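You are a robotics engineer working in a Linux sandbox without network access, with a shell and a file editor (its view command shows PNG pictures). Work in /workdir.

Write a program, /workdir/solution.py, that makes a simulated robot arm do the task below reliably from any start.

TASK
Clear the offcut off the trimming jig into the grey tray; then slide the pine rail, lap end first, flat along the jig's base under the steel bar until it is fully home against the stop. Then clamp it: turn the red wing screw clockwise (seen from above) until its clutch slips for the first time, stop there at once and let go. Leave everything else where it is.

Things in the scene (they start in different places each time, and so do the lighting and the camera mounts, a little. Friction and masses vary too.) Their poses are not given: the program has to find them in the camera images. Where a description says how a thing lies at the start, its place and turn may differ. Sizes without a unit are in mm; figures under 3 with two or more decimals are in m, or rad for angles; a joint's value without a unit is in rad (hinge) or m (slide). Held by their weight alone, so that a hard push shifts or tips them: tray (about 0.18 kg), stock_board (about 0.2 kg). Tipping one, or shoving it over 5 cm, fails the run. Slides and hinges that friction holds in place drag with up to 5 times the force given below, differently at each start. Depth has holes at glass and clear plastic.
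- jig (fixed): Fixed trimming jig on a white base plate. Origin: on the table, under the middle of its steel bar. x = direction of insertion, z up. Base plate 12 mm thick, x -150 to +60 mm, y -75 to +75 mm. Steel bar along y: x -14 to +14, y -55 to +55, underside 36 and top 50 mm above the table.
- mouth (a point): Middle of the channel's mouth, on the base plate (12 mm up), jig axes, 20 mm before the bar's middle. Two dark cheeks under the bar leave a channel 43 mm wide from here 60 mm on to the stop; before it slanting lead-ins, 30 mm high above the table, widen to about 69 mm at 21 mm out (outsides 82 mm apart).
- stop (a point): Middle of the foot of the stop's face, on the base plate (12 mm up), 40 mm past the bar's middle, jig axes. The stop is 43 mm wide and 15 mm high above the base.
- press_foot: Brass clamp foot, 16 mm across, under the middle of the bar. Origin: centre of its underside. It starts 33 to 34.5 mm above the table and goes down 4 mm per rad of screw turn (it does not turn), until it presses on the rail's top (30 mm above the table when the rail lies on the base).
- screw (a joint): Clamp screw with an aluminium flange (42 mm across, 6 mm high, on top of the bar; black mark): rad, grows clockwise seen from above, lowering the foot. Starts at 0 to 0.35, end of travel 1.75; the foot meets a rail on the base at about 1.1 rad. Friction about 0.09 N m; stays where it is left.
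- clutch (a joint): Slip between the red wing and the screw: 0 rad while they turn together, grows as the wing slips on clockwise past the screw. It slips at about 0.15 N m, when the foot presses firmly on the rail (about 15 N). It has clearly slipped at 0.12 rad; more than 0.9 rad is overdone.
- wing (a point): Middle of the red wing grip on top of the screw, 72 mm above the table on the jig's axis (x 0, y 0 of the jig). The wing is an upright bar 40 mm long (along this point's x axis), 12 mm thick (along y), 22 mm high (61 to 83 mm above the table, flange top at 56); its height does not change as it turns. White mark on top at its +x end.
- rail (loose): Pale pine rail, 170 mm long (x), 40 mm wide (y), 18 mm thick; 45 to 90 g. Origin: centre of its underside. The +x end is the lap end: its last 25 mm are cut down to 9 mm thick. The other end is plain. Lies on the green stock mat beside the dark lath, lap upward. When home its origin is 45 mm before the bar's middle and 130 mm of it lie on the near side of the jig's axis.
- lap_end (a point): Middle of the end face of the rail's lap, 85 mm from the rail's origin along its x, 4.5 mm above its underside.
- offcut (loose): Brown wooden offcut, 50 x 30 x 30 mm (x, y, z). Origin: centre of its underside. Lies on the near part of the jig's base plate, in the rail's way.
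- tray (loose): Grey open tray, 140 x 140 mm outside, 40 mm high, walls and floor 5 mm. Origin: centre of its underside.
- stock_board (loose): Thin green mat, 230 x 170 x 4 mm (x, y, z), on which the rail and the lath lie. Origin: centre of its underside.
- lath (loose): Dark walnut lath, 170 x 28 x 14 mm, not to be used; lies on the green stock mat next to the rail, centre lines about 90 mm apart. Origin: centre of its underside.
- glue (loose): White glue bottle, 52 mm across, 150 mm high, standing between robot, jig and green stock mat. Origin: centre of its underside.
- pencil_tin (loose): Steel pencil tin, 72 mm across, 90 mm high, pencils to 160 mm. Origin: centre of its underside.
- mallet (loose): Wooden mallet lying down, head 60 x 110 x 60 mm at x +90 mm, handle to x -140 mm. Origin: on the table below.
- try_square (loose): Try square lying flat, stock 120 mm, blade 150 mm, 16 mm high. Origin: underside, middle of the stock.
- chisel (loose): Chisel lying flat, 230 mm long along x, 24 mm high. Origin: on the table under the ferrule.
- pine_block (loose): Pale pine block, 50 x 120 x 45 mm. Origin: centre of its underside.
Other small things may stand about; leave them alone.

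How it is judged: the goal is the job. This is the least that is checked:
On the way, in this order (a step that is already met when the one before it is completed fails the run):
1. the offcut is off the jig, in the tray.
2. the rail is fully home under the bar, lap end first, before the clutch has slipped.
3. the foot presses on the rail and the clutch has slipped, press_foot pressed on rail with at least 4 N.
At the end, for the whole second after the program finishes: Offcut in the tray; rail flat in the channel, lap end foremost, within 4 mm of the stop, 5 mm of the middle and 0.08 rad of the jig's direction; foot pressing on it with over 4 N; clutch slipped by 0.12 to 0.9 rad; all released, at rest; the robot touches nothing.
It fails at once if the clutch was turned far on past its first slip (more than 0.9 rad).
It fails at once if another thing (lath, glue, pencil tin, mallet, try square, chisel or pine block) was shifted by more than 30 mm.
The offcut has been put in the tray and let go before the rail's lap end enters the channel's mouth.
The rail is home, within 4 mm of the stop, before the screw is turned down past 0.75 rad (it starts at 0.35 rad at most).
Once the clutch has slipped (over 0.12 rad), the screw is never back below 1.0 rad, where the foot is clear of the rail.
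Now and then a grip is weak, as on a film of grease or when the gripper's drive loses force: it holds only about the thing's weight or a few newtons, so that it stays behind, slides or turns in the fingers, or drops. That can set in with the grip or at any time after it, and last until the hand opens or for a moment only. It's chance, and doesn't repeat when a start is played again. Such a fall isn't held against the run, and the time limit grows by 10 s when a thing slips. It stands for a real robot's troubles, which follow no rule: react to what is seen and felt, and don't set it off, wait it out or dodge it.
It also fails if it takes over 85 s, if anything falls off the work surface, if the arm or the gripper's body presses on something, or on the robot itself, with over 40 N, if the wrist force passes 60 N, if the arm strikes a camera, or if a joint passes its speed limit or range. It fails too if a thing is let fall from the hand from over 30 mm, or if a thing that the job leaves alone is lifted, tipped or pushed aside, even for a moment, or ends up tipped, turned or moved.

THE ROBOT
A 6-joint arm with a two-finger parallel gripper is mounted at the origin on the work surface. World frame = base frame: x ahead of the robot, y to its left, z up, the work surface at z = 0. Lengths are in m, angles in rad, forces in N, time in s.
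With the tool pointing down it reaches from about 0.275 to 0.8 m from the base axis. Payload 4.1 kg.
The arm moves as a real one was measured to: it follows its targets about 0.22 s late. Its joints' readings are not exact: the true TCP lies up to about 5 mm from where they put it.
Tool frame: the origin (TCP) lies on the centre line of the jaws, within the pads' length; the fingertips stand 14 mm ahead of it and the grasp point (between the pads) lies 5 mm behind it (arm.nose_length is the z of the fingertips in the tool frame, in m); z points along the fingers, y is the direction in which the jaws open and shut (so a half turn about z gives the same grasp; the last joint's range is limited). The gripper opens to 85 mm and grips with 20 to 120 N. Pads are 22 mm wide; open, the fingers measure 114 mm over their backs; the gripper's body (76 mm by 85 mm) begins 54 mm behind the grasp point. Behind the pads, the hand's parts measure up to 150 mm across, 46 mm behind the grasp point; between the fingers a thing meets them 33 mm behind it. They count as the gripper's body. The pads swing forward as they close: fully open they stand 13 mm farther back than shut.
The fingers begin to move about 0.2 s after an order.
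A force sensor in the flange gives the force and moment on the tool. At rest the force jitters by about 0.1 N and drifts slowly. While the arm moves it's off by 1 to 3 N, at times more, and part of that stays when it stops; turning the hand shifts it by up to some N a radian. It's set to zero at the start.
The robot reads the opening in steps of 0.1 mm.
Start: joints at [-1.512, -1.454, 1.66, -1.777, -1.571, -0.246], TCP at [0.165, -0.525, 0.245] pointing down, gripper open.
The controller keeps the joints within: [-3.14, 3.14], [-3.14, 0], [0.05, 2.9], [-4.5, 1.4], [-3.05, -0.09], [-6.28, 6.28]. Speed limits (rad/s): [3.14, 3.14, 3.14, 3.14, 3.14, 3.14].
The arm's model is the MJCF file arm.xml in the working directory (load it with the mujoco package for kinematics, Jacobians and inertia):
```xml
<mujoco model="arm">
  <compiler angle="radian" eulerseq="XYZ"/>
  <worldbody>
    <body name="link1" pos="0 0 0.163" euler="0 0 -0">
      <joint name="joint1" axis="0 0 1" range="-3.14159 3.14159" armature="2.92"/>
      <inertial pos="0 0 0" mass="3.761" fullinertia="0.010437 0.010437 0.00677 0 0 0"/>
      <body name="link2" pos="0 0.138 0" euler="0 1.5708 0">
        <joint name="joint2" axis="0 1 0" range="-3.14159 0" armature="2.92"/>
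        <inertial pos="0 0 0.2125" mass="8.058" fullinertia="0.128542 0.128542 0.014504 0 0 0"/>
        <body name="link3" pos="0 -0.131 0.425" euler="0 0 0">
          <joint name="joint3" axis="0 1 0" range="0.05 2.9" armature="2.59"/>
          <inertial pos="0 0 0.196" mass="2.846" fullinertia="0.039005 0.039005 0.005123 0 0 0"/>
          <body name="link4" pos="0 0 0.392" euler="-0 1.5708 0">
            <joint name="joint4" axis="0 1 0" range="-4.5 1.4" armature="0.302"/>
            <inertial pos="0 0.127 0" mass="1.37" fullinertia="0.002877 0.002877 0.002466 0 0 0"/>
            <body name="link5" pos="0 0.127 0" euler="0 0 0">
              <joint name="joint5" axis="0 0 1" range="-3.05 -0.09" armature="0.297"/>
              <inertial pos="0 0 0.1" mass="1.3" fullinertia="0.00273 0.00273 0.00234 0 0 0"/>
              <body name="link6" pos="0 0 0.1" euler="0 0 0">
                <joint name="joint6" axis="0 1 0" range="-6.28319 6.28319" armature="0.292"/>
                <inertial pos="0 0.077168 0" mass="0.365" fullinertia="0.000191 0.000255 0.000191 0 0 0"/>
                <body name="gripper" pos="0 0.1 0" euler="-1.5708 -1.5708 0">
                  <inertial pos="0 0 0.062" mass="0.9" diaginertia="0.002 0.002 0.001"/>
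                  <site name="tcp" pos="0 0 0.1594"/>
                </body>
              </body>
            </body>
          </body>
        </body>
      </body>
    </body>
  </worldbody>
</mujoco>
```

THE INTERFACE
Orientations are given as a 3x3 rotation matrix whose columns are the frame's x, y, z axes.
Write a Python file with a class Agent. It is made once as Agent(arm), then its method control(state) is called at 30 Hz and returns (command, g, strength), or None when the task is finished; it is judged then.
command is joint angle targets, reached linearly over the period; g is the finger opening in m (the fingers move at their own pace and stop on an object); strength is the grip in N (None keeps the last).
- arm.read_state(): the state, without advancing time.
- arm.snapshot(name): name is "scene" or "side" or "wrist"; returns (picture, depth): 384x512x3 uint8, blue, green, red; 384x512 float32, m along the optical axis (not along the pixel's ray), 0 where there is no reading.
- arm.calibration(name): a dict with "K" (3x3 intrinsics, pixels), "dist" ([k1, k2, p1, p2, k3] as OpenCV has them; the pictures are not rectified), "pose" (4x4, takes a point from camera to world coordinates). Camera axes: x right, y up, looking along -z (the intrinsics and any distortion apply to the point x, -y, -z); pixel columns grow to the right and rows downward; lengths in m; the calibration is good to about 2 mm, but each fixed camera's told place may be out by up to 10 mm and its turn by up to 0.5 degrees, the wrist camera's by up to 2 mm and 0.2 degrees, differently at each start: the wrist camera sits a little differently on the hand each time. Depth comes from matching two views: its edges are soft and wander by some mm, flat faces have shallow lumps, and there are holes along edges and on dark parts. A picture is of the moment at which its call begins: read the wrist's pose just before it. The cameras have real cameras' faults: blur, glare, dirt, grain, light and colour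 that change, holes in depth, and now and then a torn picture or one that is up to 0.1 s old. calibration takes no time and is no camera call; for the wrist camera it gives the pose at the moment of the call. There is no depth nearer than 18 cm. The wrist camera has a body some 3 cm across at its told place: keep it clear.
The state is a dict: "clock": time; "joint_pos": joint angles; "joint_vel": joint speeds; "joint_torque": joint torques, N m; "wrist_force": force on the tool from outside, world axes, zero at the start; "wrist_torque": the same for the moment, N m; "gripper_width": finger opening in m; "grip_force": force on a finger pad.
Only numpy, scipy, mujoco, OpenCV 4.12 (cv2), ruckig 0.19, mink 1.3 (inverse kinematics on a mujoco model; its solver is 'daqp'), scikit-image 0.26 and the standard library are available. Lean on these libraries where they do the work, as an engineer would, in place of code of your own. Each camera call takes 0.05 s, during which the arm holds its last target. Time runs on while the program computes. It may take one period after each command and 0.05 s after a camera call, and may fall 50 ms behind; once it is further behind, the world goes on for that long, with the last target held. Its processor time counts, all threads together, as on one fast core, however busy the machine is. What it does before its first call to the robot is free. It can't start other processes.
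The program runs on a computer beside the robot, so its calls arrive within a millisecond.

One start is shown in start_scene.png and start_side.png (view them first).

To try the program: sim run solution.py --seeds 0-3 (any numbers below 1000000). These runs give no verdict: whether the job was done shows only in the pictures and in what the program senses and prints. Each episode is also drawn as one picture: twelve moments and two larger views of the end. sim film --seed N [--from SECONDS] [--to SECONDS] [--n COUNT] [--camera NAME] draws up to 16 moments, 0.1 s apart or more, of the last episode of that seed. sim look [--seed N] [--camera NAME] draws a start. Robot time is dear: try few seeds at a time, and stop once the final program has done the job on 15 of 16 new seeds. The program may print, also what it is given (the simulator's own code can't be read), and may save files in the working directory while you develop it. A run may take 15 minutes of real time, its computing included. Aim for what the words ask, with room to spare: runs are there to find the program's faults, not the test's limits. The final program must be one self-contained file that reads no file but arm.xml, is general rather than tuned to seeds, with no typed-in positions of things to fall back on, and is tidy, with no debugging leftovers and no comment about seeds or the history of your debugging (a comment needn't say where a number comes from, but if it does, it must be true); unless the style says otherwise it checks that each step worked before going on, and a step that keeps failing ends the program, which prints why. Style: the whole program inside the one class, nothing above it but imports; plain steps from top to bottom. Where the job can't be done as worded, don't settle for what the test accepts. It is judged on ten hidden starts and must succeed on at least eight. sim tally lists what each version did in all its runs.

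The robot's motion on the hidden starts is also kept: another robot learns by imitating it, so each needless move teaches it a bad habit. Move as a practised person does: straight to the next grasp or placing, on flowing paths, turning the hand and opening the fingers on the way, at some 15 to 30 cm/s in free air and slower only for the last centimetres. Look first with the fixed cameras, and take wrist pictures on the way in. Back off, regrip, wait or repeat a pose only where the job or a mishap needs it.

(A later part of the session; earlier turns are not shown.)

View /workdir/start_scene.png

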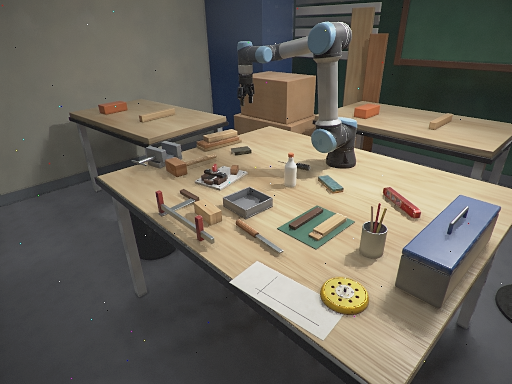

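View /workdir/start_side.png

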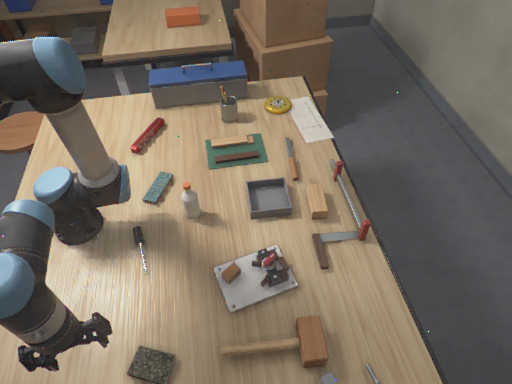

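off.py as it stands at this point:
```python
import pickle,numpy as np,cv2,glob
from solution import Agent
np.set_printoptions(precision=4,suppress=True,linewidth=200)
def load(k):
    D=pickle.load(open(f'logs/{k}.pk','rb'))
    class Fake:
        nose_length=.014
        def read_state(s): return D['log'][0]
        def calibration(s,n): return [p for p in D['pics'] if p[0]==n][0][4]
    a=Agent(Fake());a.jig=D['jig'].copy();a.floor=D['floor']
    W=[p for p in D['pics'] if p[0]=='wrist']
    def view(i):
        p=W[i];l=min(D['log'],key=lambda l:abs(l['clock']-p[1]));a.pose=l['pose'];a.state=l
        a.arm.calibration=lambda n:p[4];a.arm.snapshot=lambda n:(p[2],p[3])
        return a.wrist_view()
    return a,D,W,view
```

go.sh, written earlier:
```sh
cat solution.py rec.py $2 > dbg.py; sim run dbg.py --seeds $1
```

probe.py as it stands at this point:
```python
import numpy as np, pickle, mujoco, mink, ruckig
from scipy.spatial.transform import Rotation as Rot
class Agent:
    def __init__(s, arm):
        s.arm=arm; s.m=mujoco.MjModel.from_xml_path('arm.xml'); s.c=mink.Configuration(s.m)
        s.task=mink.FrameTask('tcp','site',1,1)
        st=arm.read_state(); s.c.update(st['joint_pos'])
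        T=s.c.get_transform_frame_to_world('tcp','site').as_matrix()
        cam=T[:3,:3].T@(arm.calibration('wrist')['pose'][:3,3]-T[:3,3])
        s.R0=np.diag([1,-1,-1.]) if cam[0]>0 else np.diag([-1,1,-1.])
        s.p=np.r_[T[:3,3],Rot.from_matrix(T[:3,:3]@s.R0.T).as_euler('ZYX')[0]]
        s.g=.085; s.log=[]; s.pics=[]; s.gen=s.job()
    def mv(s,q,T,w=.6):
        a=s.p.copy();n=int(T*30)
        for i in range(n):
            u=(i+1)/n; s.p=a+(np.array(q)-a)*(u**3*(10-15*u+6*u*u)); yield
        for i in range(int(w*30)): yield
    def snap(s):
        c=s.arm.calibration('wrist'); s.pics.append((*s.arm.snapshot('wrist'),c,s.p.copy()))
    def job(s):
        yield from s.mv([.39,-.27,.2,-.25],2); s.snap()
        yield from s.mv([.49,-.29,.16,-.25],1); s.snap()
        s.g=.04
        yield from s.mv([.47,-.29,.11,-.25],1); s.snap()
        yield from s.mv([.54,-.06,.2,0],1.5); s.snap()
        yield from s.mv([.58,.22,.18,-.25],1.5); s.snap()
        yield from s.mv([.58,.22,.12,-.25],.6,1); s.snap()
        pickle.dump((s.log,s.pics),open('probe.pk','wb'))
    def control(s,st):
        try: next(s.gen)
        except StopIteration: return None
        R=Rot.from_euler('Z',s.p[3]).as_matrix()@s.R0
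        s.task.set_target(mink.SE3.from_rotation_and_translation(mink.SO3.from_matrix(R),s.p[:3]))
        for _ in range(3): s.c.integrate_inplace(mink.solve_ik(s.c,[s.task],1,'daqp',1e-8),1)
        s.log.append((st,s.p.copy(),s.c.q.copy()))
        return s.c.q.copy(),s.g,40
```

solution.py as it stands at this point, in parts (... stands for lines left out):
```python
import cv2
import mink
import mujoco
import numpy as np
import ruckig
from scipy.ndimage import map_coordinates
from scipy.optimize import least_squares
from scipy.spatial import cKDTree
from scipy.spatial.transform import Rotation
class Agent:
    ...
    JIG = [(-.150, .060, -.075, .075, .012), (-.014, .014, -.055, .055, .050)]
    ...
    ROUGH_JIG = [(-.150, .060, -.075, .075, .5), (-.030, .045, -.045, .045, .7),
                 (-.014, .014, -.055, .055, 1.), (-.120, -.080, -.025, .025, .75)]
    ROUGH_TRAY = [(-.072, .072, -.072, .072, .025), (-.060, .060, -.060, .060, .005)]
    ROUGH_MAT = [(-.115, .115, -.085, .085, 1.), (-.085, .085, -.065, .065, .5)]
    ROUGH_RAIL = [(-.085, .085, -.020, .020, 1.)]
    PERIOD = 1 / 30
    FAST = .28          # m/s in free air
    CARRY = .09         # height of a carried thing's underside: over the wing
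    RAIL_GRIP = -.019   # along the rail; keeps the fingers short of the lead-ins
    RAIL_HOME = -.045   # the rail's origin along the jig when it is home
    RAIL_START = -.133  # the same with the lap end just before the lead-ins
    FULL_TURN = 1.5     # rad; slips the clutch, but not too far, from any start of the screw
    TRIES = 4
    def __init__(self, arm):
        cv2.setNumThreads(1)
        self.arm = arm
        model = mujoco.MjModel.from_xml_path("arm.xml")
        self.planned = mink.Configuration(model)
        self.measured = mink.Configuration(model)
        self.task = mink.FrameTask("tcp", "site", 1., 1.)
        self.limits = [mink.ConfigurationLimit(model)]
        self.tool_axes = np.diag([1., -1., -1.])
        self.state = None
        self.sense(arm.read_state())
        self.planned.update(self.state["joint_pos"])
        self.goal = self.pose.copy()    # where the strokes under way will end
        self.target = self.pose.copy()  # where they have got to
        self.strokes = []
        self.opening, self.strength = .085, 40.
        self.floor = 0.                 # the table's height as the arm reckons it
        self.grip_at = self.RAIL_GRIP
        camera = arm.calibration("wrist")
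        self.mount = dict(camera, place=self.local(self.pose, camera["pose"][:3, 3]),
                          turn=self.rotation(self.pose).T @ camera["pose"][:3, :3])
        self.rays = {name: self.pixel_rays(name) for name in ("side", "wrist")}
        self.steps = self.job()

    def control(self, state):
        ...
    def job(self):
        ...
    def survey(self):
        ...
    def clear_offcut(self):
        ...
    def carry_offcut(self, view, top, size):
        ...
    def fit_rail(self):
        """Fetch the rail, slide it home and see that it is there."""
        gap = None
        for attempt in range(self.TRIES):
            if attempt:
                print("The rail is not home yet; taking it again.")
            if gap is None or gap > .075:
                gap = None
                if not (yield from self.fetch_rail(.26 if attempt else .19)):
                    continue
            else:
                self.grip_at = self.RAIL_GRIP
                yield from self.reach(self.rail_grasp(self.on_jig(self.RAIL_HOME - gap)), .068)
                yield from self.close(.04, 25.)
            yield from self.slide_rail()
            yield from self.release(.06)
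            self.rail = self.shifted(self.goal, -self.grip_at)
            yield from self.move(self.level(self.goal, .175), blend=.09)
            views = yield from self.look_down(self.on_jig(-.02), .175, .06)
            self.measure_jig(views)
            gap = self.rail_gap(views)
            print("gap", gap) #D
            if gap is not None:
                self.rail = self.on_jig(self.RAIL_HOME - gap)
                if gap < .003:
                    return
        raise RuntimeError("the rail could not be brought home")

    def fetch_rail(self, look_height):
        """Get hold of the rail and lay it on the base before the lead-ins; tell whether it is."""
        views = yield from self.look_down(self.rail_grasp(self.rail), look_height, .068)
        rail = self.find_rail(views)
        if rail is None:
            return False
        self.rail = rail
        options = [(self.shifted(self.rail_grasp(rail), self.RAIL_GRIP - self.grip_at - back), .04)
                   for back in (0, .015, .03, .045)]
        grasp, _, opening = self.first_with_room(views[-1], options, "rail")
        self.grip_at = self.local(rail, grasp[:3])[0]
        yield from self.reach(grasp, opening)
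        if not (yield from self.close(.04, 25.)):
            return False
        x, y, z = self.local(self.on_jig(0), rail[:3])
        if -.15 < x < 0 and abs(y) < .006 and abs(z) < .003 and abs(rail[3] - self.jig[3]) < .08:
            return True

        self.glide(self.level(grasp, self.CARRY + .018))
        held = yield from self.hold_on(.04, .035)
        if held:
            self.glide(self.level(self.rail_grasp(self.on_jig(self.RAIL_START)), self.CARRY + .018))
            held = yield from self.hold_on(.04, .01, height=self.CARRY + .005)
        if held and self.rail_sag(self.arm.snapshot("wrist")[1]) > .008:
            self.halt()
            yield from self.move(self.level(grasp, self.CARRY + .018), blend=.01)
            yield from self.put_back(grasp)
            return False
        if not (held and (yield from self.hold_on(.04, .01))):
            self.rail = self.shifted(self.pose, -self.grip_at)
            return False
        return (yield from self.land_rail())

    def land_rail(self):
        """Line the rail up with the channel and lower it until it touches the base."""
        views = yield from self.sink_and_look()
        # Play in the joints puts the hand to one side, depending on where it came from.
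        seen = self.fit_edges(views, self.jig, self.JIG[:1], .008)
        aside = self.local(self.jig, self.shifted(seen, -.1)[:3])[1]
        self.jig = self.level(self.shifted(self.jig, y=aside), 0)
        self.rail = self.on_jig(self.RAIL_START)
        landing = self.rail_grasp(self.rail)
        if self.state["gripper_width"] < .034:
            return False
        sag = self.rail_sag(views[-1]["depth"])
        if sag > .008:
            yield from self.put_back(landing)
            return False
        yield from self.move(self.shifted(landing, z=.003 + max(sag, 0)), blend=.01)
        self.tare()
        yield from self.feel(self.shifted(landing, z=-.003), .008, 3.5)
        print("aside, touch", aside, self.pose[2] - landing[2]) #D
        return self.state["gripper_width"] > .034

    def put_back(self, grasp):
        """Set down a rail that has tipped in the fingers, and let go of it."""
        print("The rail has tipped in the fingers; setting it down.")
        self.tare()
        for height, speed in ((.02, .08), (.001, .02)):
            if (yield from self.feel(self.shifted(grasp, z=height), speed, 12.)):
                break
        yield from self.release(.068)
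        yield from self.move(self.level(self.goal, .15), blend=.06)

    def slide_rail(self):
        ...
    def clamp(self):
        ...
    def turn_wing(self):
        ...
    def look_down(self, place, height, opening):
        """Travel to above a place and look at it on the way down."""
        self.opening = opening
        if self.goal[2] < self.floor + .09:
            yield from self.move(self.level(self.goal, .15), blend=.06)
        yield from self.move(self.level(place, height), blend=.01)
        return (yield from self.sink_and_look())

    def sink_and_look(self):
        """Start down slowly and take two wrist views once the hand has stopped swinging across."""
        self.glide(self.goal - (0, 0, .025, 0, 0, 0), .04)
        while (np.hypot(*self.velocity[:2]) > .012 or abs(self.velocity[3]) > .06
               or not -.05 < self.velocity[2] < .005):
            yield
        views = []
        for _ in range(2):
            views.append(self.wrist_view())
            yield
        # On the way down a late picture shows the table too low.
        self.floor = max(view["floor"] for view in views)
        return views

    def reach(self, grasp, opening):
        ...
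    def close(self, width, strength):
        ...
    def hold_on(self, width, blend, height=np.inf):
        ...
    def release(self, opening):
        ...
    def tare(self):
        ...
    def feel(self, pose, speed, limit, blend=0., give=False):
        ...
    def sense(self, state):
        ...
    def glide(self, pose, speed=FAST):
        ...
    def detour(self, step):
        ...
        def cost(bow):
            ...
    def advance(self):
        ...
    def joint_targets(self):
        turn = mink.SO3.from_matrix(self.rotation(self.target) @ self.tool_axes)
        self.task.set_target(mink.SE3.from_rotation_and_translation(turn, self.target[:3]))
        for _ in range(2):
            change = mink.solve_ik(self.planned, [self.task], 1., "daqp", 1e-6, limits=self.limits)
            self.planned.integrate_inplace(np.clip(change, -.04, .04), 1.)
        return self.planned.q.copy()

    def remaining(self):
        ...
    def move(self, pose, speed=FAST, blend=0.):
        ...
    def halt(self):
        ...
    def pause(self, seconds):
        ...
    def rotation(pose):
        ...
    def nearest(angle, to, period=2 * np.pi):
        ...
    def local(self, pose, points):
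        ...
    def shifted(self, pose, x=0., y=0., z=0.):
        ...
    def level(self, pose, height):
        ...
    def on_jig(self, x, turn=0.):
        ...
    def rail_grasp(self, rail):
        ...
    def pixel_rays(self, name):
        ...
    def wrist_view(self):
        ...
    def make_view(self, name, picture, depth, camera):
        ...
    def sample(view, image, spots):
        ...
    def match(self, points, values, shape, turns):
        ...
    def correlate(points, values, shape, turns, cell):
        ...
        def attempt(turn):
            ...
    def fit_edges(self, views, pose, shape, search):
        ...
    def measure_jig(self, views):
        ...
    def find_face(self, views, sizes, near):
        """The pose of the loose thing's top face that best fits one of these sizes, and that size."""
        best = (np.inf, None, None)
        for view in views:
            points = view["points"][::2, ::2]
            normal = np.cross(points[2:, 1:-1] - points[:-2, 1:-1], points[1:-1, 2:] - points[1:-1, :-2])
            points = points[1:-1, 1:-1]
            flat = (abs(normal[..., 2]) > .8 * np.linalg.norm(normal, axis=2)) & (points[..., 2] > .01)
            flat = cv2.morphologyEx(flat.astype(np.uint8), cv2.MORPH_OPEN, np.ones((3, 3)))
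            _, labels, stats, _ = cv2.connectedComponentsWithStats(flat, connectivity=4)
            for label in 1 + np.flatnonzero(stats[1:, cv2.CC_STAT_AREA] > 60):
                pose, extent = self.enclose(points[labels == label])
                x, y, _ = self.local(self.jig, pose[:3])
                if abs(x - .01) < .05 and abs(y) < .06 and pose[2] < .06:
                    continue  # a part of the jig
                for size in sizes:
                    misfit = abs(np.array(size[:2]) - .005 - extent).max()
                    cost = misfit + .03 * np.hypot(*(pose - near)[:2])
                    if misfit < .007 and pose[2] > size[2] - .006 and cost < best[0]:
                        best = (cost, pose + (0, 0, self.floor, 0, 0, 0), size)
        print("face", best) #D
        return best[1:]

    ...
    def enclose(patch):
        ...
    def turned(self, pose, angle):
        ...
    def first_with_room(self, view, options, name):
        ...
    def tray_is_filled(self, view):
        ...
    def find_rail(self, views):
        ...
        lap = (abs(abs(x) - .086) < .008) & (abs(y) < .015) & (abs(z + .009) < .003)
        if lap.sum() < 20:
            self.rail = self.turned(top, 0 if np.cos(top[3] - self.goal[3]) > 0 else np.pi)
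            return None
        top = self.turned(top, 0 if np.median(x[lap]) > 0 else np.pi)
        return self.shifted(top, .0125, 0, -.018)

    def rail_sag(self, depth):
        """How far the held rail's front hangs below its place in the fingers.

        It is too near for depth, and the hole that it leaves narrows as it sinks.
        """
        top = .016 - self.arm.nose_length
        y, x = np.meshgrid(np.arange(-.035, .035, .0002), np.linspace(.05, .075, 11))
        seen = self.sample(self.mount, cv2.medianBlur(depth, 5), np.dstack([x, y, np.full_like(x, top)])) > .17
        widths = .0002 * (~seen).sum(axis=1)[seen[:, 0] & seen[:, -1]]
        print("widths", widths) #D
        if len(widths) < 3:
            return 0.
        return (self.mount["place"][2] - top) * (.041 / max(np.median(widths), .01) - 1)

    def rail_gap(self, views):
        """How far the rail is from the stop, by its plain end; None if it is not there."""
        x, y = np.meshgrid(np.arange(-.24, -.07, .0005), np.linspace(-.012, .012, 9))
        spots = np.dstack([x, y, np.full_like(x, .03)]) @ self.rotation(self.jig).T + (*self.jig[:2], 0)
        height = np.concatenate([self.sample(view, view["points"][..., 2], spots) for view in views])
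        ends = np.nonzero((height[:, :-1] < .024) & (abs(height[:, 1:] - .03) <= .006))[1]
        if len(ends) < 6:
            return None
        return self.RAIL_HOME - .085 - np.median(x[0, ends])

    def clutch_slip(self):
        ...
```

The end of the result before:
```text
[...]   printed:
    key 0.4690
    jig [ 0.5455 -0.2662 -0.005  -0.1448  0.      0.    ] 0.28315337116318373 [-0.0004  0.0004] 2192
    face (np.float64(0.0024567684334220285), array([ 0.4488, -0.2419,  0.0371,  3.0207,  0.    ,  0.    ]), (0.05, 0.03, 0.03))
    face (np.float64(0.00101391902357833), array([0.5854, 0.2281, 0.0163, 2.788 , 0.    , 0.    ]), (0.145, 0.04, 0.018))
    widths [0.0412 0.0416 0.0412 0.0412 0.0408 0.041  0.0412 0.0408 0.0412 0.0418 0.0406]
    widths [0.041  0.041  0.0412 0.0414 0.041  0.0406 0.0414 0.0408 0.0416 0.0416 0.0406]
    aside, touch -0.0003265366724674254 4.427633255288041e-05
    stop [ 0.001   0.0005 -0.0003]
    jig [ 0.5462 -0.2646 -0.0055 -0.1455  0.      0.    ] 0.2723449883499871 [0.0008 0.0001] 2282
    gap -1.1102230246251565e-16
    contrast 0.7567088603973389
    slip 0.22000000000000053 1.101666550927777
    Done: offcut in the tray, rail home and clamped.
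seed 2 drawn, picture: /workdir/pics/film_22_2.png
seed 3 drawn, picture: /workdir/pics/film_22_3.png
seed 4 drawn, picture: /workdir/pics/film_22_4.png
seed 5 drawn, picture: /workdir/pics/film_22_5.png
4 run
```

```bash
cd /workdir; cat > t3.py <<'E'
from off import *
import sys
for k in sys.argv[1:]:
    a,D,W,view=load(k);print(k)
    for i,p in enumerate(W[:-1]):
        v=view(i);T=p[4]['pose'];l=min(D['log'],key=lambda l:abs(l['clock']-p[1]))
        from scipy.spatial.transform import Rotation as R
        s=''
        try:
            j=a.fit_edges([v],a.jig,a.JIG,.008);jb=a.fit_edges([v],a.jig,a.JIG[:1],.008);s=(np.r_[a.local(a.jig,j[:3])[:2],j[3]-a.jig[3]]*1e3).round(1),(np.r_[a.local(a.jig,jb[:3])[:2],jb[3]-a.jig[3]]*1e3).round(1)
        except RuntimeError: pass
        print('%.2f z %.3f floor %.4f'%(p[1],l['pose'][2],v['floor']),(R.from_matrix(v['turn']@T[:3,:3].T).as_rotvec()[:2]*1e3).round(1),s)
E
python t3.py 0.4680 0.5036 0.4690 0.4856 2>&1 | grep -v Warn; python pl.py 0.5036 11 28; cp a.png c.png; python pl.py 0.4690 11 27
```

View /workdir/c.png

View /workdir/a.png

```text
0.4680
2.69 z 0.220 floor -0.0046 [-3.4 -2.9] (array([-0.3, -1. ,  8.5]), array([ 0. , -1. ,  8.5]))
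2.77 z 0.217 floor -0.0031 [-3.4 -2.9] (array([-0.6, -1.6,  6.3]), array([-0.3, -1.5,  6.8]))
8.86 z 0.102 floor -0.0040 [-1.1 -4.2] 
10.57 z 0.177 floor -0.0064 [-1.5 -3.4] 
10.66 z 0.174 floor -0.0066 [-1.5 -3.4] 
13.61 z 0.091 floor -0.0039 [-1.4 -3.7] 
16.09 z 0.091 floor -0.0029 [-3.6 -2.7] (array([-1.1, -1.6,  3.7]), array([-1.1, -1.6,  3.7]))
16.18 z 0.087 floor -0.0029 [-3.6 -2.7] (array([-1.4, -1.6,  3.3]), array([-1.4, -1.6,  3.3]))
21.76 z 0.164 floor -0.0036 [-3.2 -2.8] (array([ 0. ,  0. , -0.6]), array([-0.1,  0. , -1.2]))
21.84 z 0.162 floor -0.0036 [-3.2 -2.9] (array([-0. , -0. ,  0.9]), array([-0.1, -0. ,  0.9]))
0.5036
2.71 z 0.220 floor -0.0068 [-2.8 -2.7] (array([-0.1, -1.4, -0.5]), array([ 0.1, -1.5, -0.2]))
2.79 z 0.217 floor -0.0068 [-2.7 -2.9] (array([-0.1, -1.4, -2.4]), array([-0. , -1.5, -2.8]))
8.74 z 0.099 floor -0.0071 [-1.1 -3.8] 
10.46 z 0.173 floor -0.0075 [-0.4 -4.1] 
10.54 z 0.170 floor -0.0075 [-0.5 -3.9] 
13.49 z 0.090 floor -0.0073 [-0.3 -4.3] 
16.01 z 0.091 floor -0.0060 [-2.8 -2.7] (array([-1.2, -1.6, -1.8]), array([-1.2, -1.6, -1.8]))
16.09 z 0.088 floor -0.0076 [-2.8 -3.1] (array([-1.1, -1.9, -1.9]), array([-1.1, -1.9, -1.9]))
21.24 z 0.161 floor -0.0070 [-2.6 -2.7] (array([-0.2, -0.1, -0.3]), array([-0.4, -0.1, -0.2]))
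21.32 z 0.158 floor -0.0094 [-2.7 -3.1] (array([ 0.2,  0.1, -0.1]), array([-0.1,  0.1, -0.3]))
0.4690
2.72 z 0.220 floor -0.0050 [-1.6 -1.6] (array([-0.6, -1.8,  0.1]), array([ 0.1, -1.7,  0.1]))
2.80 z 0.217 floor -0.0050 [-1.7 -1.7] (array([-0.5, -1.7,  2. ]), array([-0. , -1.7,  1.6]))
8.85 z 0.101 floor -0.0059 [-0.7 -3. ] 
10.20 z 0.175 floor -0.0071 [ 0.2 -3. ] 
10.28 z 0.172 floor -0.0058 [ 0.3 -2.8] 
13.23 z 0.092 floor -0.0059 [ 0.3 -2.9] 
15.52 z 0.092 floor -0.0047 [-1.9 -1.6] (array([-0.7, -2. ,  1.6]), array([-0.7, -2. ,  1.6]))
15.60 z 0.089 floor -0.0047 [-1.6 -1.6] (array([-0.7, -2. ,  1.6]), array([-0.7, -2. ,  1.6]))
20.85 z 0.162 floor -0.0056 [-1.6 -1.8] (array([ 0. , -0.1,  0.4]), array([-0.1, -0.1, -0.5]))
20.93 z 0.160 floor -0.0055 [-1.4 -1.7] (array([ 0.1,  0.1, -0.5]), array([-0. ,  0.1, -1.1]))
0.4856
4.25 z 0.220 floor -0.0053 [ 1.6 -3.5] (array([ 0.2, -1.3, -0.5]), array([ 0.6, -1.2, -0. ]))
4.33 z 0.217 floor -0.0053 [ 1.6 -3.6] (array([ 0.3, -1.3, -2.5]), array([ 0.6, -1.3, -2.7]))
10.45 z 0.100 floor -0.0051 [ 0.3 -3.1] 
11.70 z 0.175 floor -0.0053 [-0.6 -2.6] 
11.78 z 0.172 floor -0.0077 [-0.5 -2.6] 
14.73 z 0.092 floor -0.0051 [ 0.1 -2.8] 
17.12 z 0.093 floor -0.0050 [ 1.8 -3.4] (array([-0.8, -1.8,  0.1]), array([-0.8, -1.8,  0.1]))
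17.20 z 0.090 floor -0.0075 [ 1.8 -3.5] (array([-0.7, -1.5, -0.3]), array([-0.7, -1.5, -0.3]))
22.35 z 0.162 floor -0.0058 [ 1.7 -3.4] (array([ 0. , -0. ,  0.7]), array([-0.2,  0. ,  0.8]))
22.43 z 0.159 floor -0.0058 [ 1.6 -3.4] (array([-0. ,  0. , -0.8]), array([-0.3,  0. , -0.1]))
```

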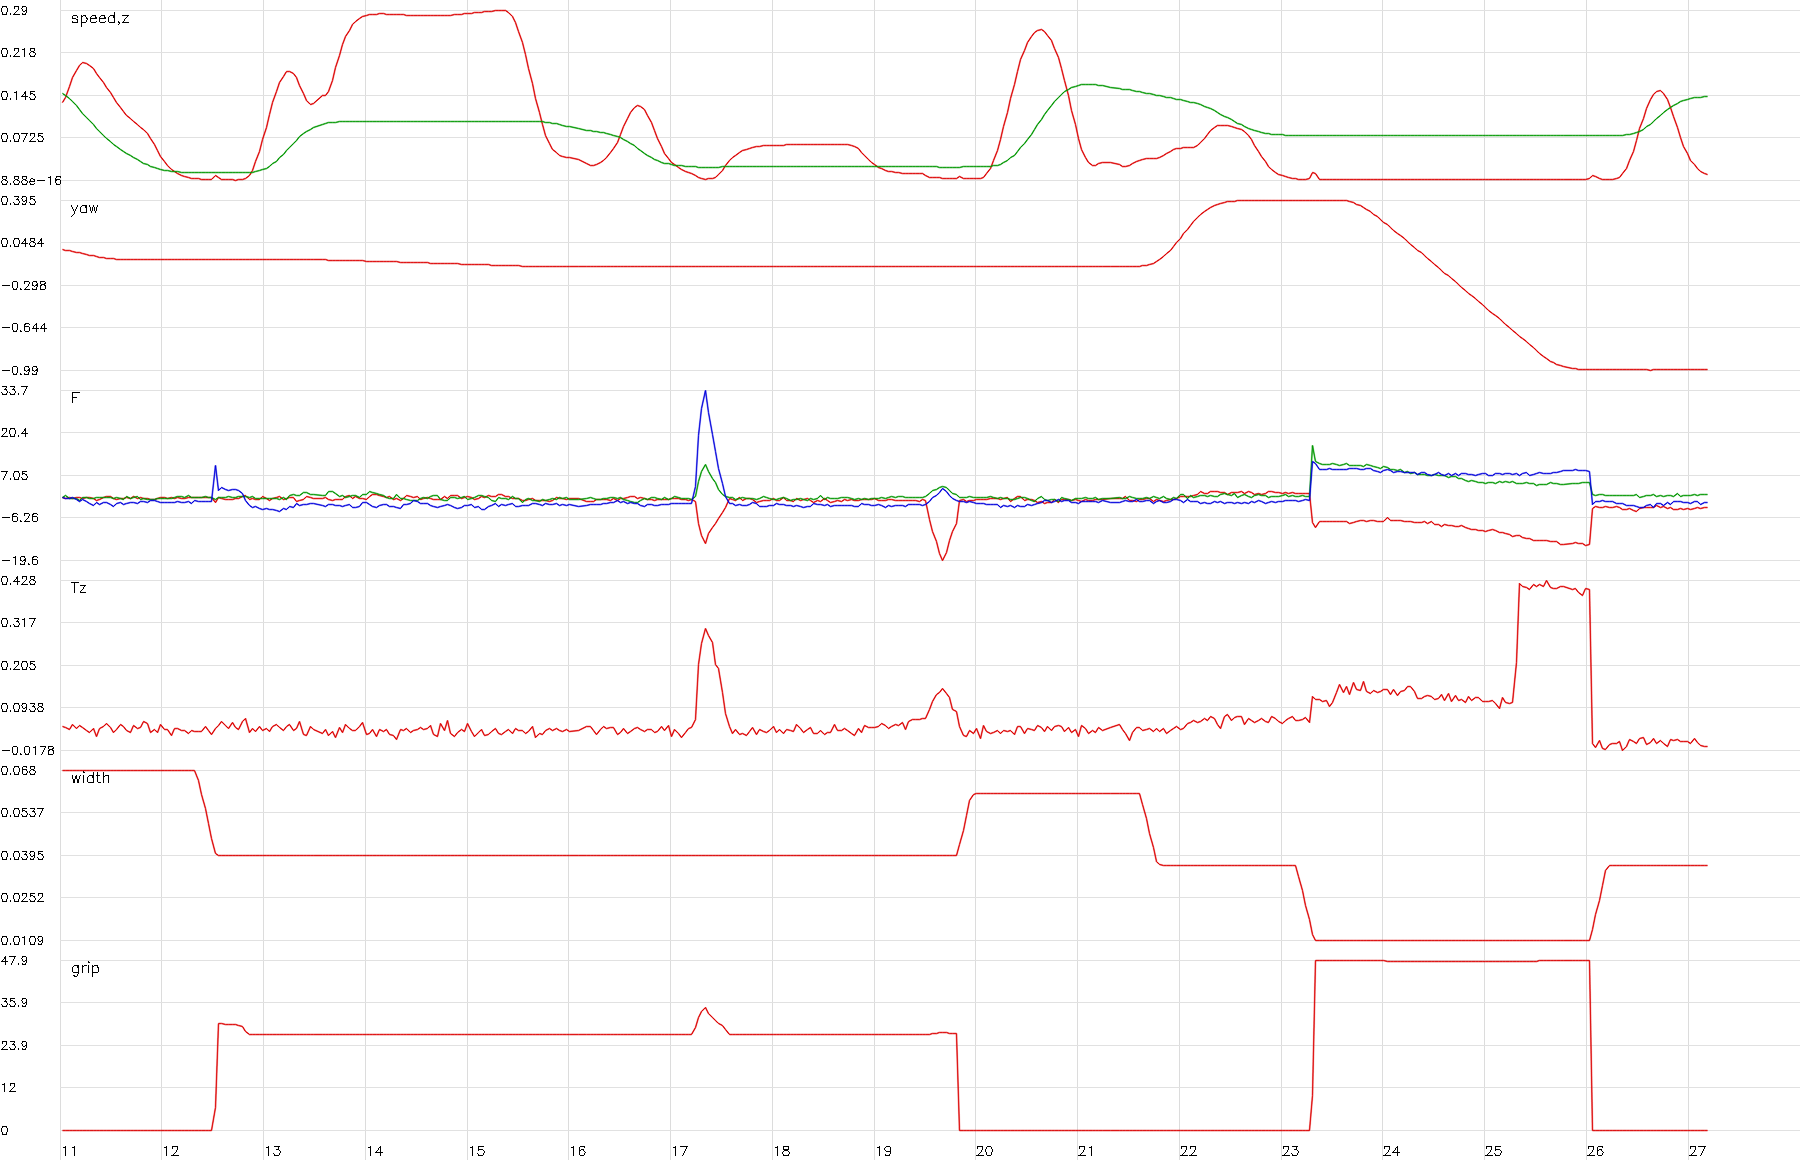

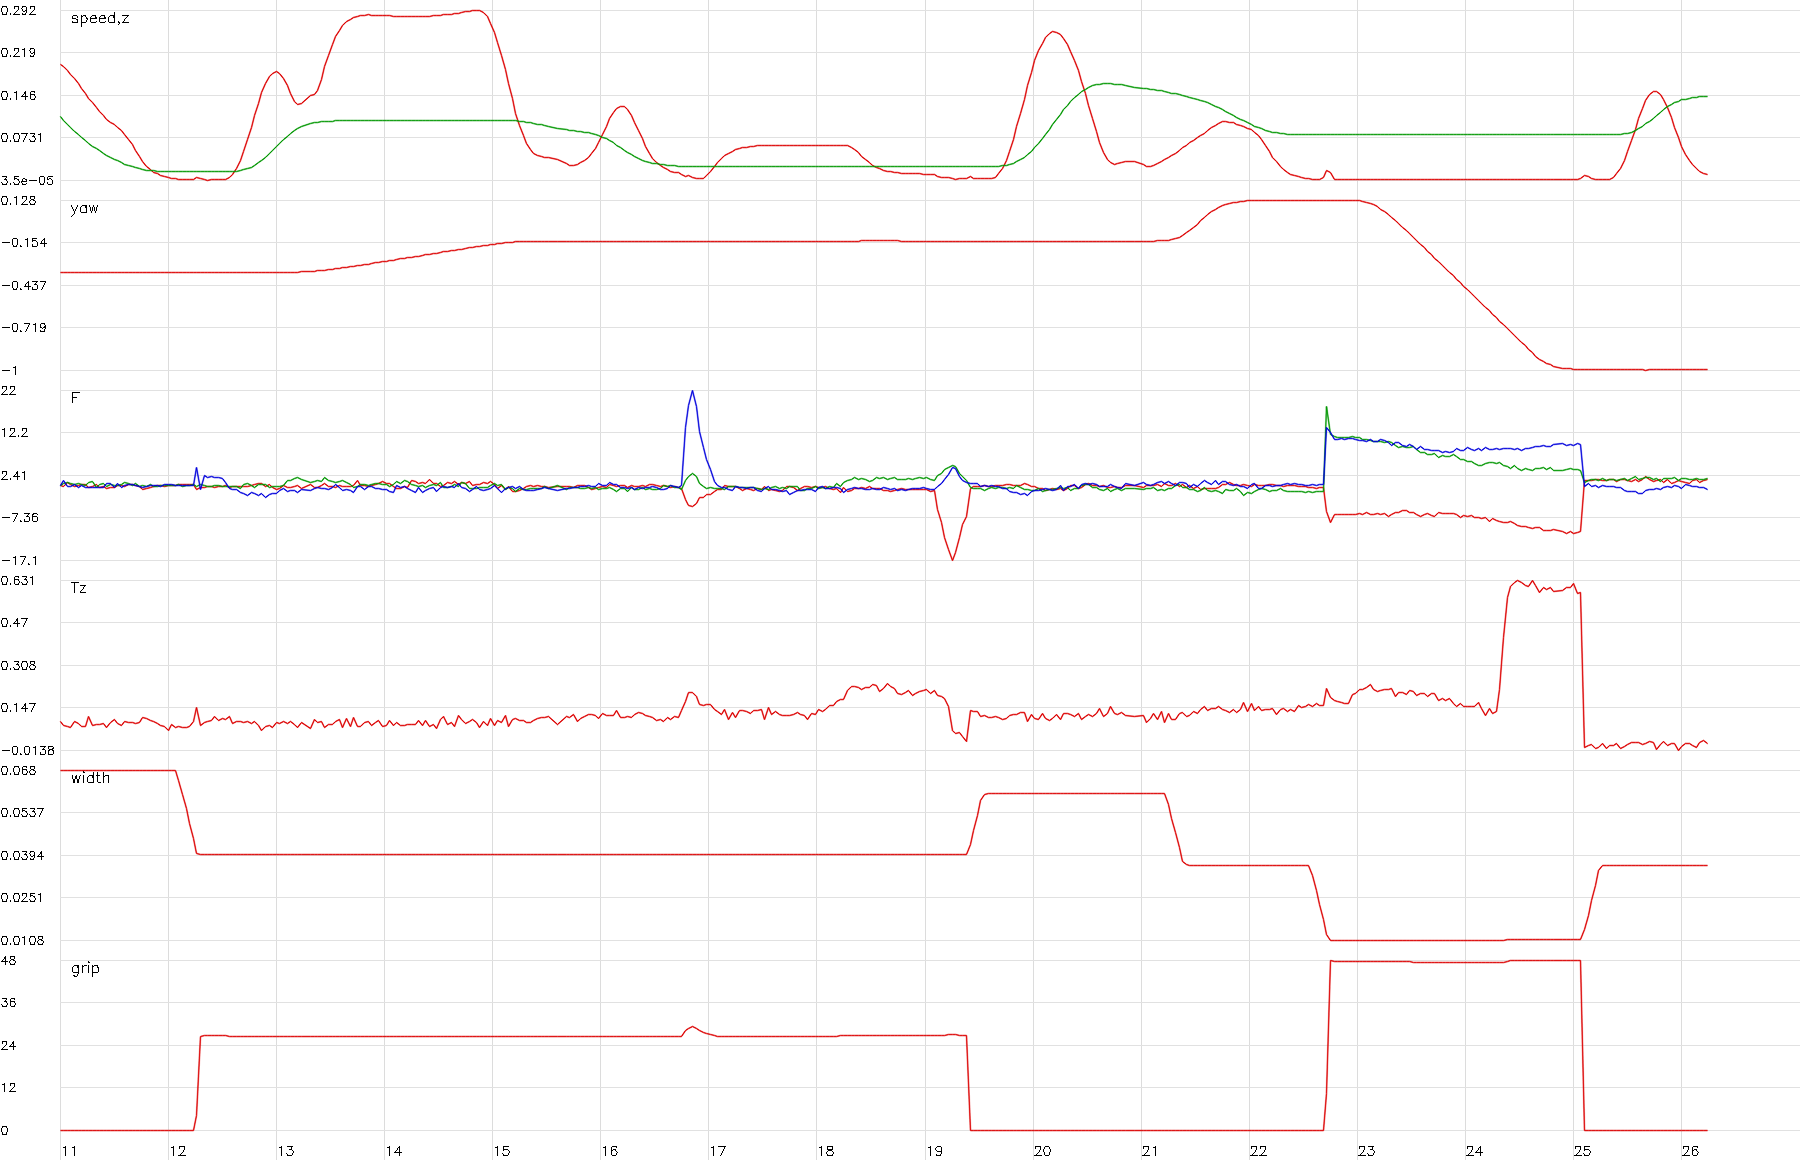

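```bash
cd /workdir; python - <<'E'
s=open('solution.py').read()
def cut(a,b,new):
    global s
    i=s.index(a);j=s.index(b,i) if b else len(s);s=s[:i]+new+s[j:]
def rep(a,b):
    global s
    assert a in s,a; s=s.replace(a,b)
cut("            if gap is None or gap > .075:","            else:\n                self.grip_at",'''            if gap is None:
                if not (yield from self.fetch_rail(.26 if attempt else .19)):
                    continue
''')
cut("        x, y, z = self.local(self.on_jig(0), rail[:3])","    def put_back",'''        x, y, z = self.local(self.on_jig(0), rail[:3])
        if -.16 < x < 0 and abs(y) < .02 and abs(z) < .003 and abs(rail[3] - self.jig[3]) < .25:
            yield from self.move(self.shifted(self.rail_grasp(self.on_jig(x)), z=.0005), .05)
            return True
        return (yield from self.carry_rail(grasp))

    def carry_rail(self, grasp):
        """Lift the rail, take it across and lower it until it touches the base."""
        landing = self.rail_grasp(self.on_jig(self.RAIL_START))
        height = self.CARRY + .018
        self.glide(self.level(grasp, height))
        held = yield from self.hold_on(.04, .035)
        if held:
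            self.glide(self.level(landing, height))
            held = yield from self.hold_on(.04, .035, height - .013)
        if held and self.rail_sag() > .008:
            self.halt()
            yield from self.move(self.level(grasp, height), blend=.01)
            yield from self.put_back(grasp)
            return False
        if not (held and (yield from self.hold_on(.04, .035))):
            self.rail = self.shifted(self.pose, -self.grip_at)
            return False

        self.rail = self.on_jig(self.RAIL_START)
        sag = self.rail_sag()
        if sag > .008:
            yield from self.move(self.goal, blend=.005)
            yield from self.put_back(landing)
            return False
        yield from self.move(self.shifted(landing, z=.0045 + max(sag, 0)), blend=.005)
        self.tare()
        yield from self.feel(self.shifted(landing, z=-.005), .008, 3.5)
        print("touch", self.pose[2] - landing[2], sag) #D
        return self.state["gripper_width"] > .034

''')
rep('''        return (yield from self.sink_and_look())

    def sink_and_look(self):
        """Start down slowly and take two wrist views once the hand has stopped swinging across."""
        self.glide(self.goal - (0, 0, .025, 0, 0, 0), .04)''','''        self.glide(self.level(place, height - .028), .04)''')
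rep("        for _ in range(2):\n            views","        for _ in range(3):\n            views")
rep("def rail_sag(self, depth):","def rail_sag(self):")
rep('''        top = .016 - self.arm.nose_length
''','''        depth = cv2.medianBlur(self.arm.snapshot("wrist")[1], 5)
        top = .016 - self.arm.nose_length
''')
rep("self.mount, cv2.medianBlur(depth, 5),","self.mount, depth,")
rep('        print("widths", widths) #D\n','        print("widths", len(widths), np.median(widths)) #D\n')
rep("(.041 / max","(.0412 / max")
rep("np.arange(-.24, -.07, .0005)","np.arange(-.19, -.07, .0005)")
rep("if len(ends) < 6:","if len(ends) < 9:")
rep('        print("face", best) #D','        print("face", "%.4f"%best[0], best[1]) #D')
open('solution.py','w').write(s)
E
sh go.sh 6-11 | grep -v drawn
```

```text
seed 6: ran (28.93 s, 0.47 s of it while the program computed)
  peaks (forces smoothed over 0.04 s; joint_speed as a share of its limit): {'wrist_N': 21.75, 'joint_speed': 0.3}
  printed:
    key 0.4870
    jig [ 0.4767  0.19   -0.0017 -0.0878  0.      0.    ] 0.44810474358056496 [0.0001 0.0003] 3027
    face 0.0005 [0.3913 0.1993 0.0403 1.4003 0.     0.    ]
    face 0.0013 [ 0.5789 -0.191   0.0193  0.0857  0.      0.    ]
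    widths 11 0.0408
    widths 3 0.041
    touch 0.0005494182947812752 0.0006119943173904062
    stop [-0.0008  0.     -0.0004]
    jig [ 0.4773  0.1905 -0.0022 -0.0898  0.      0.    ] 0.45521425324604126 [0.0007 0.0001] 3682
    gap 0.0009999999999999454
    contrast 0.655893087387085
    slip 0.26000000000000056 1.264851654071038
    Done: offcut in the tray, rail home and clamped.
seed 7: ran (27.72 s, 0.42 s of it while the program computed)
  peaks (forces smoothed over 0.04 s; joint_speed as a share of its limit): {'wrist_N': 19.95, 'joint_speed': 0.42}
  printed:
    key 0.4691
    jig [ 0.5281 -0.3398 -0.0035 -0.1766  0.      0.    ] 0.31252587295855827 [-0.0002  0.0005] 3096
    face 0.0009 [ 0.4424 -0.3171  0.0384  2.1309  0.      0.    ]
    face 0.0006 [0.4958 0.1561 0.0186 0.3504 0.     0.    ]
    widths 11 0.041
    widths 11 0.041
    touch 0.0004761600991397795 0.0006119842831083727
    stop [ 0.001   0.0001 -0.0004]
    jig [ 0.5288 -0.3386 -0.0041 -0.1776  0.      0.    ] 0.3026094225230236 [0.0011 0.0004] 3482
    gap 0.0004999999999999449
    contrast 0.6904122233390808
    slip 0.3200000000000006 1.125487027455971
    Done: offcut in the tray, rail home and clamped.
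seed 8: ran (29.22 s, 0.39 s of it while the program computed)
  peaks (forces smoothed over 0.04 s; joint_speed as a share of its limit): {'wrist_N': 19.35, 'joint_speed': 0.41}
  printed:
    key 0.5020
    jig [ 0.5522  0.1958 -0.005   0.157   0.      0.    ] 0.49399589973841973 [ 0.0001 -0.    ] 2970
    face 0.0018 [0.4666 0.1773 0.0372 2.6392 0.     0.    ]
    face 0.0011 [ 0.4632 -0.3342  0.017   2.7839  0.      0.    ]
    widths 11 0.0398
    widths 11 0.0396
    touch 0.0060280410510096805 0.005069063330187922
    stop [ 0.0004  0.     -0.0005]
    jig [ 0.5514  0.1971 -0.0053  0.1567  0.      0.    ] 0.501657424255558 [0.0012 0.0004] 3736
    gap 0.0019999999999999463
    contrast 0.6423283815383911
    slip 0.26000000000000056 1.3122732956860006
    Done: offcut in the tray, rail home and clamped.
seed 9: ran (29.0 s, 0.48 s of it while the program computed)
  peaks (forces smoothed over 0.04 s; joint_speed as a share of its limit): {'wrist_N': 20.58, 'joint_speed': 0.25}
  printed:
    key 0.5009
    jig [ 0.5847 -0.234  -0.0035  0.1537  0.      0.    ] 0.3958714885428356 [0.0002 0.0002] 3017
    face 0.0005 [ 0.4946 -0.2602  0.0385  3.0004  0.      0.    ]
    face 0.0008 [0.581  0.2885 0.0179 0.2019 0.     0.    ]
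    widths 11 0.041
    widths 11 0.041
    touch 0.00031917240131271174 0.0006120318426973148
    stop [ 0.0006  0.0006 -0.0004]
    jig [ 0.5847 -0.2325 -0.0039  0.1508  0.      0.    ] 0.38508783906567734 [0.0006 0.0002] 3586
    gap 0.0004999999999999449
    contrast 0.49057698249816895
    slip 0.16000000000000048 1.193736096395619
    contrast 0.6352180242538452
    slip 0.4400000000000007 1.4170806119621226
    Done: offcut in the tray, rail home and clamped.
seed 10: ran (27.41 s, 0.54 s of it while the program computed)
  peaks (forces smoothed over 0.04 s; joint_speed as a share of its limit): {'wrist_N': 18.36, 'joint_speed': 0.32}
  printed:
    key 0.5053
    jig [ 0.5739 -0.2641 -0.0037 -0.1002  0.      0.    ] 0.30689350631354806 [0.0005 0.0005] 3357
    face 0.0006 [ 0.4689 -0.2427  0.0382  2.5575  0.      0.    ]
    face 0.0004 [0.5029 0.1783 0.0181 3.1311 0.     0.    ]
    widths 11 0.040600000000000004
    widths 10 0.0408
    touch 0.00016046503020855293 0.0012299907564129943
    stop [ 0.0012  0.     -0.0003]
    jig [ 0.575  -0.2628 -0.0045 -0.1003  0.      0.    ] 0.32158645353849336 [0.0005 0.    ] 3609
    gap -0.000500000000000056
    contrast 0.688292384147644
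    slip 0.36000000000000065 1.1486158996819156
    Done: offcut in the tray, rail home and clamped.
seed 11: ran (28.26 s, 0.33 s of it while the program computed)
  peaks (forces smoothed over 0.04 s; joint_speed as a share of its limit): {'wrist_N': 21.51, 'joint_speed': 0.28}
  printed:
    key 0.4967
    jig [ 0.5047  0.1557 -0.0041 -0.2965  0.      0.    ] 0.26628428911020663 [-0.0001  0.0004] 3087
    face 0.0004 [0.4158 0.1831 0.038  0.104  0.     0.    ]
    face 0.0007 [ 0.4448 -0.2877  0.0175  2.5613  0.      0.    ]
    widths 11 0.041
    widths 10 0.0411
    touch 0.0004718810086096724 0.0003052492954381155
    stop [ 0.0009  0.     -0.0004]
    jig [ 0.505   0.1562 -0.0046 -0.2973  0.      0.    ] 0.238424869277726 [0.0013 0.0002] 3550
    gap 0.0009999999999999454
    contrast 0.6196900606155396
    slip 0.2800000000000006 1.0546891443786706
    Done: offcut in the tray, rail home and clamped.
6 run
```

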